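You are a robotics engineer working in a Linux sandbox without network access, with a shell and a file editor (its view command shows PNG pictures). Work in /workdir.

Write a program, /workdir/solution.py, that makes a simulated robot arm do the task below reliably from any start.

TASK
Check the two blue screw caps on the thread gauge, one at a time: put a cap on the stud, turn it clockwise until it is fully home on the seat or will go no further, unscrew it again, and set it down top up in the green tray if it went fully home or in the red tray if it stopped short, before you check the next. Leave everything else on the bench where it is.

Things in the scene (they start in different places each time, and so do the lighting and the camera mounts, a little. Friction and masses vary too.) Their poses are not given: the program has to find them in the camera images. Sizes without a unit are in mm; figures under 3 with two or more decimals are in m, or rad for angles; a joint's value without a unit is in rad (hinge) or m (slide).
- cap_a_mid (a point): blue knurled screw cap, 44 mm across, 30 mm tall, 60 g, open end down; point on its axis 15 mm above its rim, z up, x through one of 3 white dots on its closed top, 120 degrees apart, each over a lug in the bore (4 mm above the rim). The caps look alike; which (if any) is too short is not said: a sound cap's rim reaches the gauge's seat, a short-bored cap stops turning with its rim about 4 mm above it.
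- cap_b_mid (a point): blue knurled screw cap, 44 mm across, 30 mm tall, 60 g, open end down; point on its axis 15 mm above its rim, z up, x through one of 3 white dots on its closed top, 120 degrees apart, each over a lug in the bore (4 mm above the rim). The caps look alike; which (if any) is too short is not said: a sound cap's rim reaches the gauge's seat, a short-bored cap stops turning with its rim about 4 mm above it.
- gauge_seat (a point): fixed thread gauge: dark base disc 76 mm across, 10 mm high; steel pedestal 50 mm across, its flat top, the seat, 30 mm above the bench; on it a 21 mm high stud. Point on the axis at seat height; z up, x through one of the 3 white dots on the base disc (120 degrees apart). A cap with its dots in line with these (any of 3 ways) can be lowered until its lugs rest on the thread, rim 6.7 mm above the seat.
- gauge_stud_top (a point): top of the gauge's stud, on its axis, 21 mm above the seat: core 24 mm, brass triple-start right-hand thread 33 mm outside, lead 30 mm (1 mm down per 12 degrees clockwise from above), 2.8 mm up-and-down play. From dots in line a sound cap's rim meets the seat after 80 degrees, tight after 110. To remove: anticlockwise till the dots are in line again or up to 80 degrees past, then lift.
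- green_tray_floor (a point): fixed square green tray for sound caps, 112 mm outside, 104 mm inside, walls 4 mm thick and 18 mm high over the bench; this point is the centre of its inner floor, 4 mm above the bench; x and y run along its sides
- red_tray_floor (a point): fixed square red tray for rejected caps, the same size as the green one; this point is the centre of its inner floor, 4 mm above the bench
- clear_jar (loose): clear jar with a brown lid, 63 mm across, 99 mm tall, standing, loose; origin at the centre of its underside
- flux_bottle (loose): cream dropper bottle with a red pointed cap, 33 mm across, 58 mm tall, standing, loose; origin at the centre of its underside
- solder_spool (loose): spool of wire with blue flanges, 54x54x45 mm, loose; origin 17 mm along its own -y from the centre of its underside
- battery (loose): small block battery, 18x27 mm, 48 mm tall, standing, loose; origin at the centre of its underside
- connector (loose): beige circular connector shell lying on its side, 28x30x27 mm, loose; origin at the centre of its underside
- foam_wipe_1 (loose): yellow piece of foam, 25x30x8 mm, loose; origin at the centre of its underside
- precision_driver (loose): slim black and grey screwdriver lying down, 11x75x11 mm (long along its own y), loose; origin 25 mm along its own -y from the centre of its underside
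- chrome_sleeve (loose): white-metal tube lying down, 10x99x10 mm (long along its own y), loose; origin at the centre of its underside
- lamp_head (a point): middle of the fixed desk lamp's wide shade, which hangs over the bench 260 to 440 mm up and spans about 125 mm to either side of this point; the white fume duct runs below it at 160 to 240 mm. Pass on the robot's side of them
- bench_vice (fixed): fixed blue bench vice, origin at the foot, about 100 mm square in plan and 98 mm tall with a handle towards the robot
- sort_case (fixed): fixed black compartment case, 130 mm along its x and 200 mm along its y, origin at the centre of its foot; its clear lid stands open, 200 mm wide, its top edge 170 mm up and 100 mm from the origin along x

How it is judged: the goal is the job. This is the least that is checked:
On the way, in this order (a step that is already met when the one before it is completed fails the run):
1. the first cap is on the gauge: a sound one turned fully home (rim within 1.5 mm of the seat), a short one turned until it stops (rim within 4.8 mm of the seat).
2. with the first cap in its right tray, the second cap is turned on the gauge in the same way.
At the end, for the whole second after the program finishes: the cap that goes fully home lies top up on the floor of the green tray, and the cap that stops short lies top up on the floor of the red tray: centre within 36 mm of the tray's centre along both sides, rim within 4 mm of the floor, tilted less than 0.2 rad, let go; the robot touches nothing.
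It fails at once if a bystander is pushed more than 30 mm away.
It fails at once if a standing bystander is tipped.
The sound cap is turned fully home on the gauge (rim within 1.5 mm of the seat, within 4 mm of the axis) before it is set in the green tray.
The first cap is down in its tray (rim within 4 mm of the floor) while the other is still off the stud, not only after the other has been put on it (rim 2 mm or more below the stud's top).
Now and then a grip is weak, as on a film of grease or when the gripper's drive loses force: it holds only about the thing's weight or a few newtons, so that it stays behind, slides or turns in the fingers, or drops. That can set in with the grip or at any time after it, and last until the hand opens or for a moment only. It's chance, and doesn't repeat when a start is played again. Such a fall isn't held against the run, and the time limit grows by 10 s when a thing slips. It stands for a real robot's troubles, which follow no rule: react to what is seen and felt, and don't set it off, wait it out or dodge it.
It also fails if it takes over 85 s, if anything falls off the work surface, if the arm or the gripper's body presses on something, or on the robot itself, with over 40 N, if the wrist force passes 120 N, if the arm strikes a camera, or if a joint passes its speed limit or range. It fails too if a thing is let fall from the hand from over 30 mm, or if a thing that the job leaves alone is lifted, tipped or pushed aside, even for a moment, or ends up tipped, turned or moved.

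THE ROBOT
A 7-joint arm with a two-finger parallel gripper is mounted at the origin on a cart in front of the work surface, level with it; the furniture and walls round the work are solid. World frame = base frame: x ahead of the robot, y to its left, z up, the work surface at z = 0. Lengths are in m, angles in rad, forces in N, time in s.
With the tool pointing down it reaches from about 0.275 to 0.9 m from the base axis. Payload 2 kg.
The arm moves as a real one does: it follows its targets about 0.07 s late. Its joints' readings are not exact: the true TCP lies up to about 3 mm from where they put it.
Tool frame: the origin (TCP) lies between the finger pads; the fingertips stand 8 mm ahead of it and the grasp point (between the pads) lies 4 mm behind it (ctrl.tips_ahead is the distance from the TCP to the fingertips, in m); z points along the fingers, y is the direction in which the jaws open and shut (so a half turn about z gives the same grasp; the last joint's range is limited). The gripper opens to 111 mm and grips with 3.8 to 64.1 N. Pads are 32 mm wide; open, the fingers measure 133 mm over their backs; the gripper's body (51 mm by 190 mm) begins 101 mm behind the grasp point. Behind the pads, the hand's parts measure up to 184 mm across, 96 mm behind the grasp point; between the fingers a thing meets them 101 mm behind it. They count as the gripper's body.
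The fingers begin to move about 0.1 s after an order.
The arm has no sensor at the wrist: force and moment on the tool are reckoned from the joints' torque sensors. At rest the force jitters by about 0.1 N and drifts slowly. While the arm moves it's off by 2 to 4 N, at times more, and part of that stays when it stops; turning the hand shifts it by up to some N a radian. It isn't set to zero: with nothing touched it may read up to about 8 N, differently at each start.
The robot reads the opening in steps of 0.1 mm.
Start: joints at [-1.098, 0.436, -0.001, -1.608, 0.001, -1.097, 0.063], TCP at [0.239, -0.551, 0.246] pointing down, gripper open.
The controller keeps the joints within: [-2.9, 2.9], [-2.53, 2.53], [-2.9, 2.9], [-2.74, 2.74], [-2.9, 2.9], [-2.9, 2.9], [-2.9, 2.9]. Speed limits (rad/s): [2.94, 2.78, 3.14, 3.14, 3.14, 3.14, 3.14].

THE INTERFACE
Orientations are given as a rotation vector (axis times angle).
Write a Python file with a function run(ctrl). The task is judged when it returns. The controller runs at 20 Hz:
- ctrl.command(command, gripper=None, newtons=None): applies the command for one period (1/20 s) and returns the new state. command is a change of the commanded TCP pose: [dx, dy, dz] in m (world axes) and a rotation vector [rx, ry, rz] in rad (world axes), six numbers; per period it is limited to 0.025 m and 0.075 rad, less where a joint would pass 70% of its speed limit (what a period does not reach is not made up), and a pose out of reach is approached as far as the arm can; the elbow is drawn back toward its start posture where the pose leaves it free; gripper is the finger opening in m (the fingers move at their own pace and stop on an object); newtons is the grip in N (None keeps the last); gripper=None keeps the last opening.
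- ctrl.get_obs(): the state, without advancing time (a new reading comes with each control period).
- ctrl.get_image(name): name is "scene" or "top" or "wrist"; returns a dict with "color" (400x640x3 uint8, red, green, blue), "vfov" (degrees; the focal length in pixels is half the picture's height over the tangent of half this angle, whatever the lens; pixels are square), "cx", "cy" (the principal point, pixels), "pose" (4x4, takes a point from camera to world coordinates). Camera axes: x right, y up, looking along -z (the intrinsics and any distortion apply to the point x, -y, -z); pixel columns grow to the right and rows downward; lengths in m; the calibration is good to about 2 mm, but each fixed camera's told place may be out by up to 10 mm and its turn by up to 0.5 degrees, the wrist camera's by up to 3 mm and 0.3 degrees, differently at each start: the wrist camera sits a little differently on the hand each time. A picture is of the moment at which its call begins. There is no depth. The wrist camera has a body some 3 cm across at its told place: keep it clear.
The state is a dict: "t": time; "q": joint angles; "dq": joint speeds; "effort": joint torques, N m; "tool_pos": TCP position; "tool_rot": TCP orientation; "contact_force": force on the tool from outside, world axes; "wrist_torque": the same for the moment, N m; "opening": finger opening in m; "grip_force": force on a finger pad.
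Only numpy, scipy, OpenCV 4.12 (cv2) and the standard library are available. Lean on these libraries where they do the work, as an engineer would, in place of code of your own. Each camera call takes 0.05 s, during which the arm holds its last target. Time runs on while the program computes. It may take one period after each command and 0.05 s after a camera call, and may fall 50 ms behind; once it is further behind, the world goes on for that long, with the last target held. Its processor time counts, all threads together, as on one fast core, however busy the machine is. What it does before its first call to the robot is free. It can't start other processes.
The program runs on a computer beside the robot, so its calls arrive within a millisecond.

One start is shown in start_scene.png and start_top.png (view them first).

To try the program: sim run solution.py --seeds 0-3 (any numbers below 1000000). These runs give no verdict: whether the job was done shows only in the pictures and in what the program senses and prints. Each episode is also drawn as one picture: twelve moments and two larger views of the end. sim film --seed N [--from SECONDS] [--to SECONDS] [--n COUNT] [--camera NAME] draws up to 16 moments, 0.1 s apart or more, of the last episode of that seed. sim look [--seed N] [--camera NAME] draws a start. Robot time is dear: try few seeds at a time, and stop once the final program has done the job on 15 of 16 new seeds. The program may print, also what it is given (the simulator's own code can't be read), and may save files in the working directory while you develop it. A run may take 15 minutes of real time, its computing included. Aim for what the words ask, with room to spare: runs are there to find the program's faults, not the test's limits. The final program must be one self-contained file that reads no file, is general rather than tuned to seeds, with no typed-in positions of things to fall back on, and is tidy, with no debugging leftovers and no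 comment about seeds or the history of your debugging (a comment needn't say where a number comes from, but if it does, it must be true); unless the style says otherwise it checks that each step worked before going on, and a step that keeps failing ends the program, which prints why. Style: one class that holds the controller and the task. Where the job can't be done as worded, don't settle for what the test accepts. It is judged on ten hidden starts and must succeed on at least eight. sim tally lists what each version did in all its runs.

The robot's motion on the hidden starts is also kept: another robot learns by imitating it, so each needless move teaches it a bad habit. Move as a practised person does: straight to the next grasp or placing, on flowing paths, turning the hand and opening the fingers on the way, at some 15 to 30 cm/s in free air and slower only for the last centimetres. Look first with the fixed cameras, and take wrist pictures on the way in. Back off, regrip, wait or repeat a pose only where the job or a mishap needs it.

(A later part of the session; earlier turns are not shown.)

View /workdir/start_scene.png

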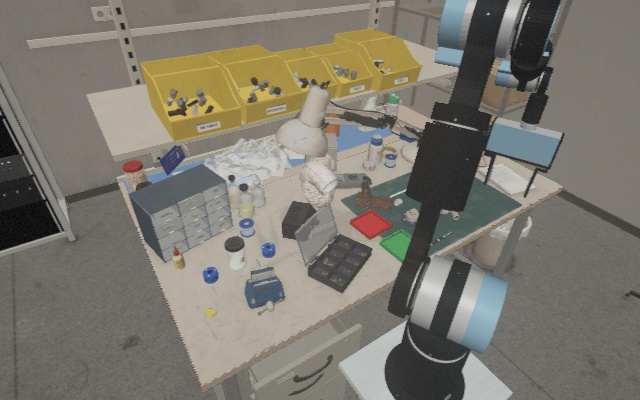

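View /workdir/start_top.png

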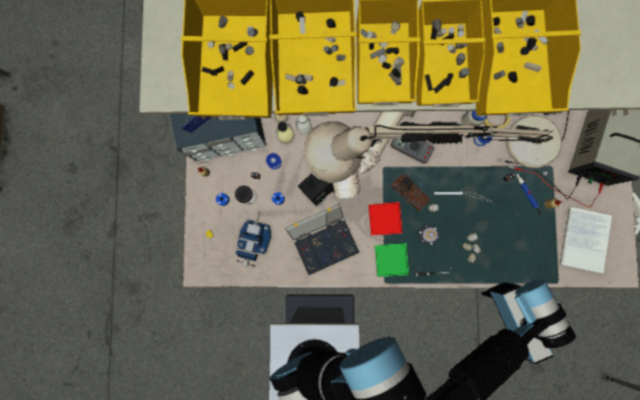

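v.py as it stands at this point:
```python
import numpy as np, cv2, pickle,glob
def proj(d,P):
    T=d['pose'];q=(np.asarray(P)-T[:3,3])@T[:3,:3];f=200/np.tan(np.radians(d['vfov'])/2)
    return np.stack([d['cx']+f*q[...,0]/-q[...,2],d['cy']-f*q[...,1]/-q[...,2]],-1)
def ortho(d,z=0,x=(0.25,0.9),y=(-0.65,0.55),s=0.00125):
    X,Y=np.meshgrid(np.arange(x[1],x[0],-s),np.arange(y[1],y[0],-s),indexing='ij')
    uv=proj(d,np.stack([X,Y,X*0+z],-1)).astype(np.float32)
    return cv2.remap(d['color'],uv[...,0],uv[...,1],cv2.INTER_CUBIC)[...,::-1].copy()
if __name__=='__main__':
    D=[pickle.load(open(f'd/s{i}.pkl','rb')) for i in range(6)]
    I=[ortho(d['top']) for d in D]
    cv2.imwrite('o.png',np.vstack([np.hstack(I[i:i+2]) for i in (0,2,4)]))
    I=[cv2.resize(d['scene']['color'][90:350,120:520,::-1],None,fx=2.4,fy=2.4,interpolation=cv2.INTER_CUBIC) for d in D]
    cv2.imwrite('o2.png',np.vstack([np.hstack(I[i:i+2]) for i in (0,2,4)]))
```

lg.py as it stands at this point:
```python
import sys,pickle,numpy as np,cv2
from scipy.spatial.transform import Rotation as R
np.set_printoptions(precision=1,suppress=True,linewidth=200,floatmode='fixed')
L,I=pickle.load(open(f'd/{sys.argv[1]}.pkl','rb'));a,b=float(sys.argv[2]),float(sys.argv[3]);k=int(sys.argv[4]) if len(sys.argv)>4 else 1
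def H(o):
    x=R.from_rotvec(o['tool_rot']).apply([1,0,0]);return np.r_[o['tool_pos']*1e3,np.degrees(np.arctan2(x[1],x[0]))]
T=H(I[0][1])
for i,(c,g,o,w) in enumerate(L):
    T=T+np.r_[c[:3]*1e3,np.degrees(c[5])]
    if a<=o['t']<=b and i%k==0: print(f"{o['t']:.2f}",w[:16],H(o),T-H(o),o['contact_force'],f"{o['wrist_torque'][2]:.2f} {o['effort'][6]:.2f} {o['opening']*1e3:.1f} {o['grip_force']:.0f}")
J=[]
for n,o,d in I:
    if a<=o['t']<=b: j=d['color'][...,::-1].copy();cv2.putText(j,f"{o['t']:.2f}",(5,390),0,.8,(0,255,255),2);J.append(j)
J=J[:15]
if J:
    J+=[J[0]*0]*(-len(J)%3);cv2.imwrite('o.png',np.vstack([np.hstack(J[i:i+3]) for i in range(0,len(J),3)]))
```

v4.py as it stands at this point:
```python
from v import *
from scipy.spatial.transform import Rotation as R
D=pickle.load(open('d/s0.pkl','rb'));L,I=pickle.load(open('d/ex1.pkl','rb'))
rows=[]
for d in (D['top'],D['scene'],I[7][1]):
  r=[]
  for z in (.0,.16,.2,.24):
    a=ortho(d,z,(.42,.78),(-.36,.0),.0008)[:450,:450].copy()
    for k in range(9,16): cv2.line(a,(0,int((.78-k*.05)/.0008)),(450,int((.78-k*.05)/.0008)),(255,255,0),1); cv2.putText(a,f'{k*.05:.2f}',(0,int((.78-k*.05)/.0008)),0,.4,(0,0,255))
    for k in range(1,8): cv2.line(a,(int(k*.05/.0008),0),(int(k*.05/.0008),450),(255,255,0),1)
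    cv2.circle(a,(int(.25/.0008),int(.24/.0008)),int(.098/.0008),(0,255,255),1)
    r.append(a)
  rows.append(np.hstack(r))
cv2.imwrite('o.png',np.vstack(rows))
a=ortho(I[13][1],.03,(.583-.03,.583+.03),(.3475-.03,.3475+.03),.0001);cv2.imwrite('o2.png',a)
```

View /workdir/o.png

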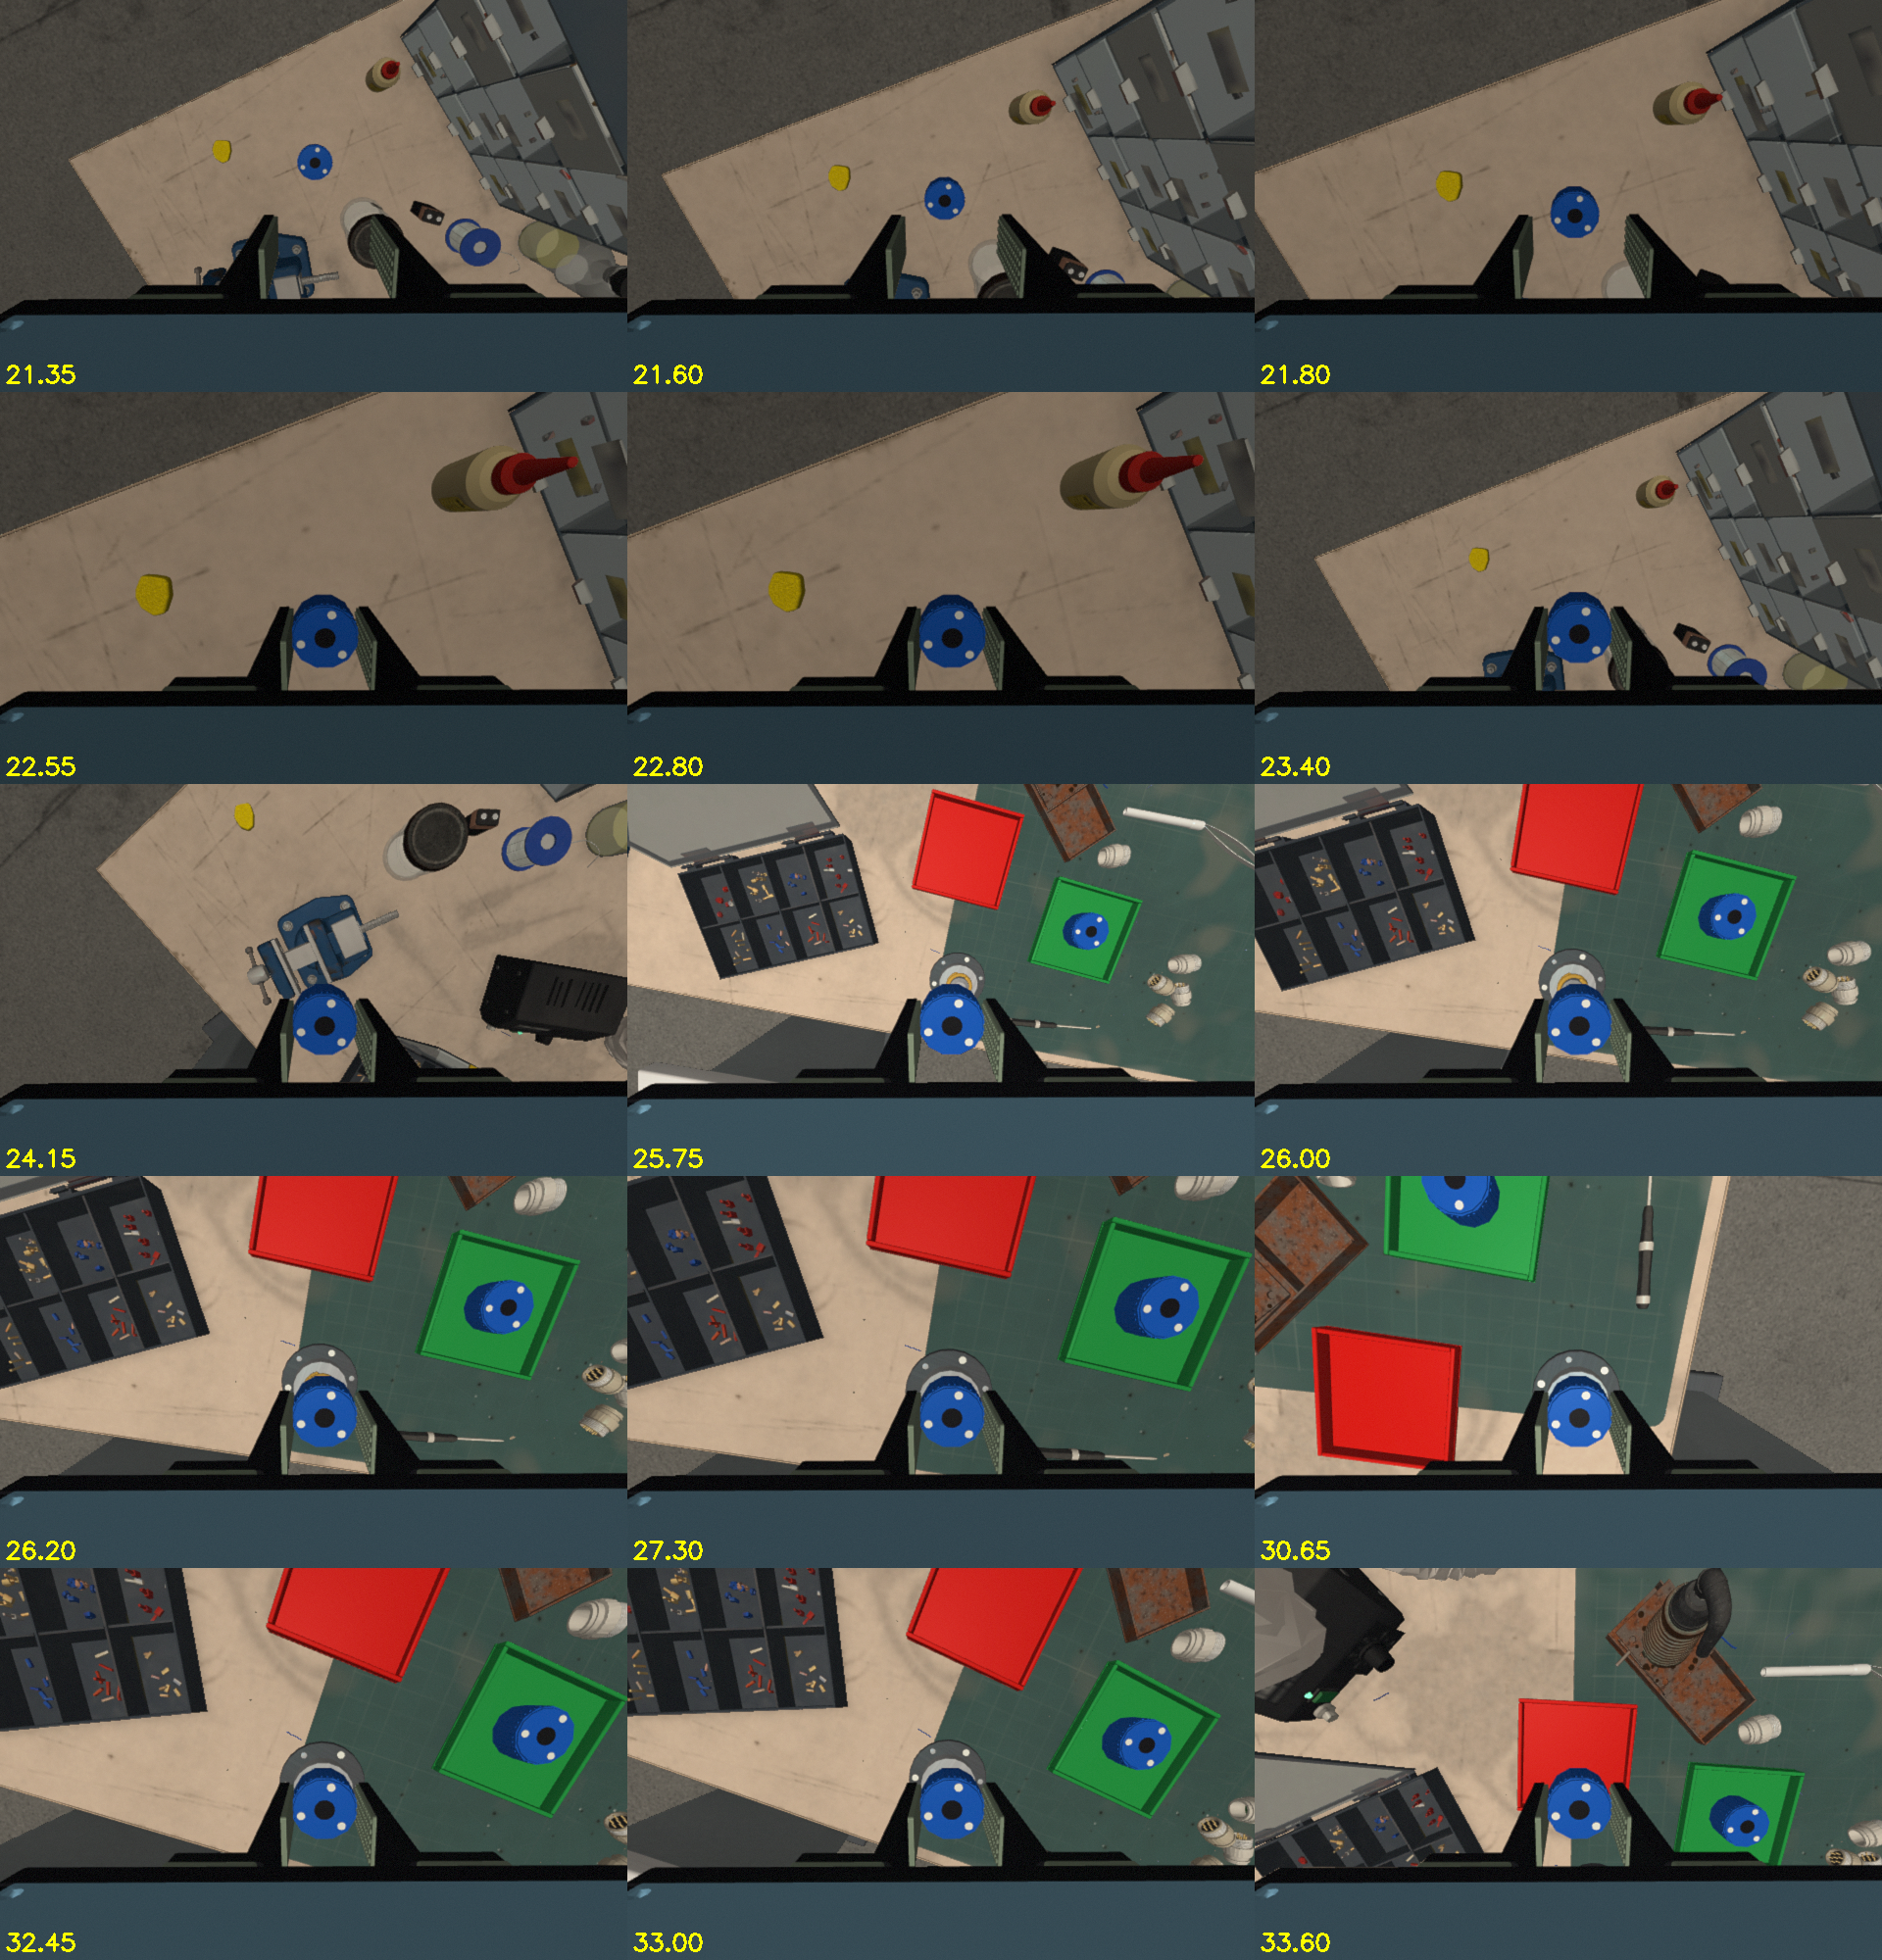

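```bash
cd /workdir; cat > v4.py <<'E'
from v import *
L,I=pickle.load(open('d/r67854.pkl','rb'));_,E=pickle.load(open('d/ex1.pkl','rb'))
w=[d for n,o,d in I if abs(o['t']-33.6)<.01][0];D=pickle.load(open('d/s0.pkl','rb'))
rows=[]
for d in (D['top'],D['scene'],w):
  r=[]
  for z in (.08,.11,.14,.17):
    a=ortho(d,z,(.42,.78),(-.45,-.09),.0008)[:450,:450].copy()
    for k in range(9,16): cv2.line(a,(0,int((.78-k*.05)/.0008)),(450,int((.78-k*.05)/.0008)),(255,255,0),1); cv2.putText(a,f'{k*.05:.2f}',(0,int((.78-k*.05)/.0008)),0,.4,(0,0,255))
    for k in range(2,9): cv2.line(a,(int((k*.05-.09)/.0008),0),(int((k*.05-.09)/.0008),450),(255,255,0),1)
    cv2.circle(a,(int(.16/.0008),int(.24/.0008)),int(.098/.0008),(0,255,255),1)
    r.append(a)
  rows.append(np.hstack(r))
cv2.imwrite('o.png',np.vstack(rows))
E
python3 v4.py; python3 lg.py r67854 22.3 23.5 1 | cut -c1-130; python3 v4.py
```

View /workdir/o.png

```text
22.30 set_jaws<pick [584.8 345.3  17.3  71.6] [ 0.6  0.3 -0.8 -0.0] [-5.9 -8.4 -5.5] 0.49 0.39 66.0 0
22.35 set_jaws<pick [584.8 345.3  16.9  71.6] [ 0.6  0.4 -0.4 -0.0] [-5.9 -8.4 -5.4] 0.49 0.40 66.0 0
22.40 set_jaws<pick [585.1 345.5  17.3  71.6] [ 0.3  0.2 -0.7 -0.0] [-5.9 -8.3 -5.0] 0.48 0.39 59.7 0
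22.45 set_jaws<pick [585.5 345.7  17.6  71.6] [-0.1  0.0 -1.1 -0.0] [-5.6 -8.3 -5.1] 0.48 0.39 48.1 0
22.50 set_jaws<pick [585.8 345.8  17.9  71.6] [-0.4 -0.1 -1.4  0.0] [-5.6 -8.3 -5.7] 0.48 0.40 43.7 45
22.55 set_jaws<pick [585.9 345.8  18.0  71.6] [-0.5 -0.1 -1.5  0.0] [-5.7 -8.4 -5.8] 0.49 0.39 43.7 45
22.65 travel<put_on_st [585.8 345.7  17.7  71.6] [-0.4 -0.0 -0.2 -0.0] [-6.1 -9.3 -0.7] 0.48 0.38 43.7 45
22.70 travel<put_on_st [585.7 346.0  17.8  71.6] [-0.4 -0.3  2.7 -0.0] [-5.3 -8.2 -6.3] 0.48 0.38 43.7 45
22.75 travel<put_on_st [584.9 345.8  18.6  71.6] [ 0.4 -0.1  6.9 -0.0] [-5.2 -8.1 -7.4] 0.47 0.37 43.7 45
22.80 travel<put_on_st [583.8 345.0  21.5  71.6] [ 1.6  0.7 15.4 -0.0] [-5.0 -7.4 -8.6] 0.43 0.33 43.7 45
22.90 travel<put_on_st [584.3 345.0  36.1  71.6] [ 1.0  0.6 16.2 -0.0] [-4.9 -7.3 -7.2] 0.46 0.36 43.7 45
22.95 travel<put_on_st [584.4 344.9  46.1  71.6] [ 0.9  0.7 19.2 -0.0] [-5.5 -8.6 -7.4] 0.50 0.40 43.7 45
23.00 travel<put_on_st [584.0 344.5  59.2  71.6] [ 1.2  1.1 20.5 -0.0] [ -6.2 -10.3  -5.9] 0.55 0.46 43.7 45
23.05 travel<put_on_st [584.4 344.5  74.3  71.5] [ 0.7  1.0 19.8  0.0] [ -6.5 -10.0  -6.0] 0.56 0.46 43.7 45
23.10 travel<put_on_st [585.1 344.8  90.2  71.5] [-0.1  0.6 18.4  0.0] [-5.5 -9.3 -5.7] 0.52 0.43 43.7 45
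23.15 travel<put_on_st [585.5 345.1 106.0  71.5] [-0.9  0.1 17.1 -0.0] [-5.3 -8.5 -7.0] 0.48 0.40 43.7 45
23.20 travel<put_on_st [585.4 345.0 121.2  71.4] [-1.5 -0.5 16.4 -0.1] [-7.2 -7.6 -6.0] 0.50 0.41 43.7 45
23.25 travel<put_on_st [584.8 344.8 135.8  71.4] [-2.1 -1.4 16.1 -0.1] [-6.0 -8.5 -5.6] 0.51 0.43 43.7 45
23.30 travel<put_on_st [583.5 344.3 150.0  71.3] [-3.1 -3.0 16.0 -0.3] [-5.0 -7.7 -5.8] 0.47 0.38 43.9 11
23.35 travel<put_on_st [581.5 343.0 163.8  71.0] [-5.1 -5.3 15.6 -0.5] [-4.8 -7.6 -5.9] 0.48 0.40 43.9 3
23.40 travel<put_on_st [578.1 340.0 176.9  70.6] [-11.5 -11.1  17.1  -1.2] [-4.0 -7.2 -6.1] 0.49 0.62 43.9 3
23.50 travel<put_on_st [567.8 329.1 198.9  69.2] [-15.3 -12.7   6.4  -1.4] [-3.7 -7.0 -4.1] 0.48 0.60 43.6 45
```

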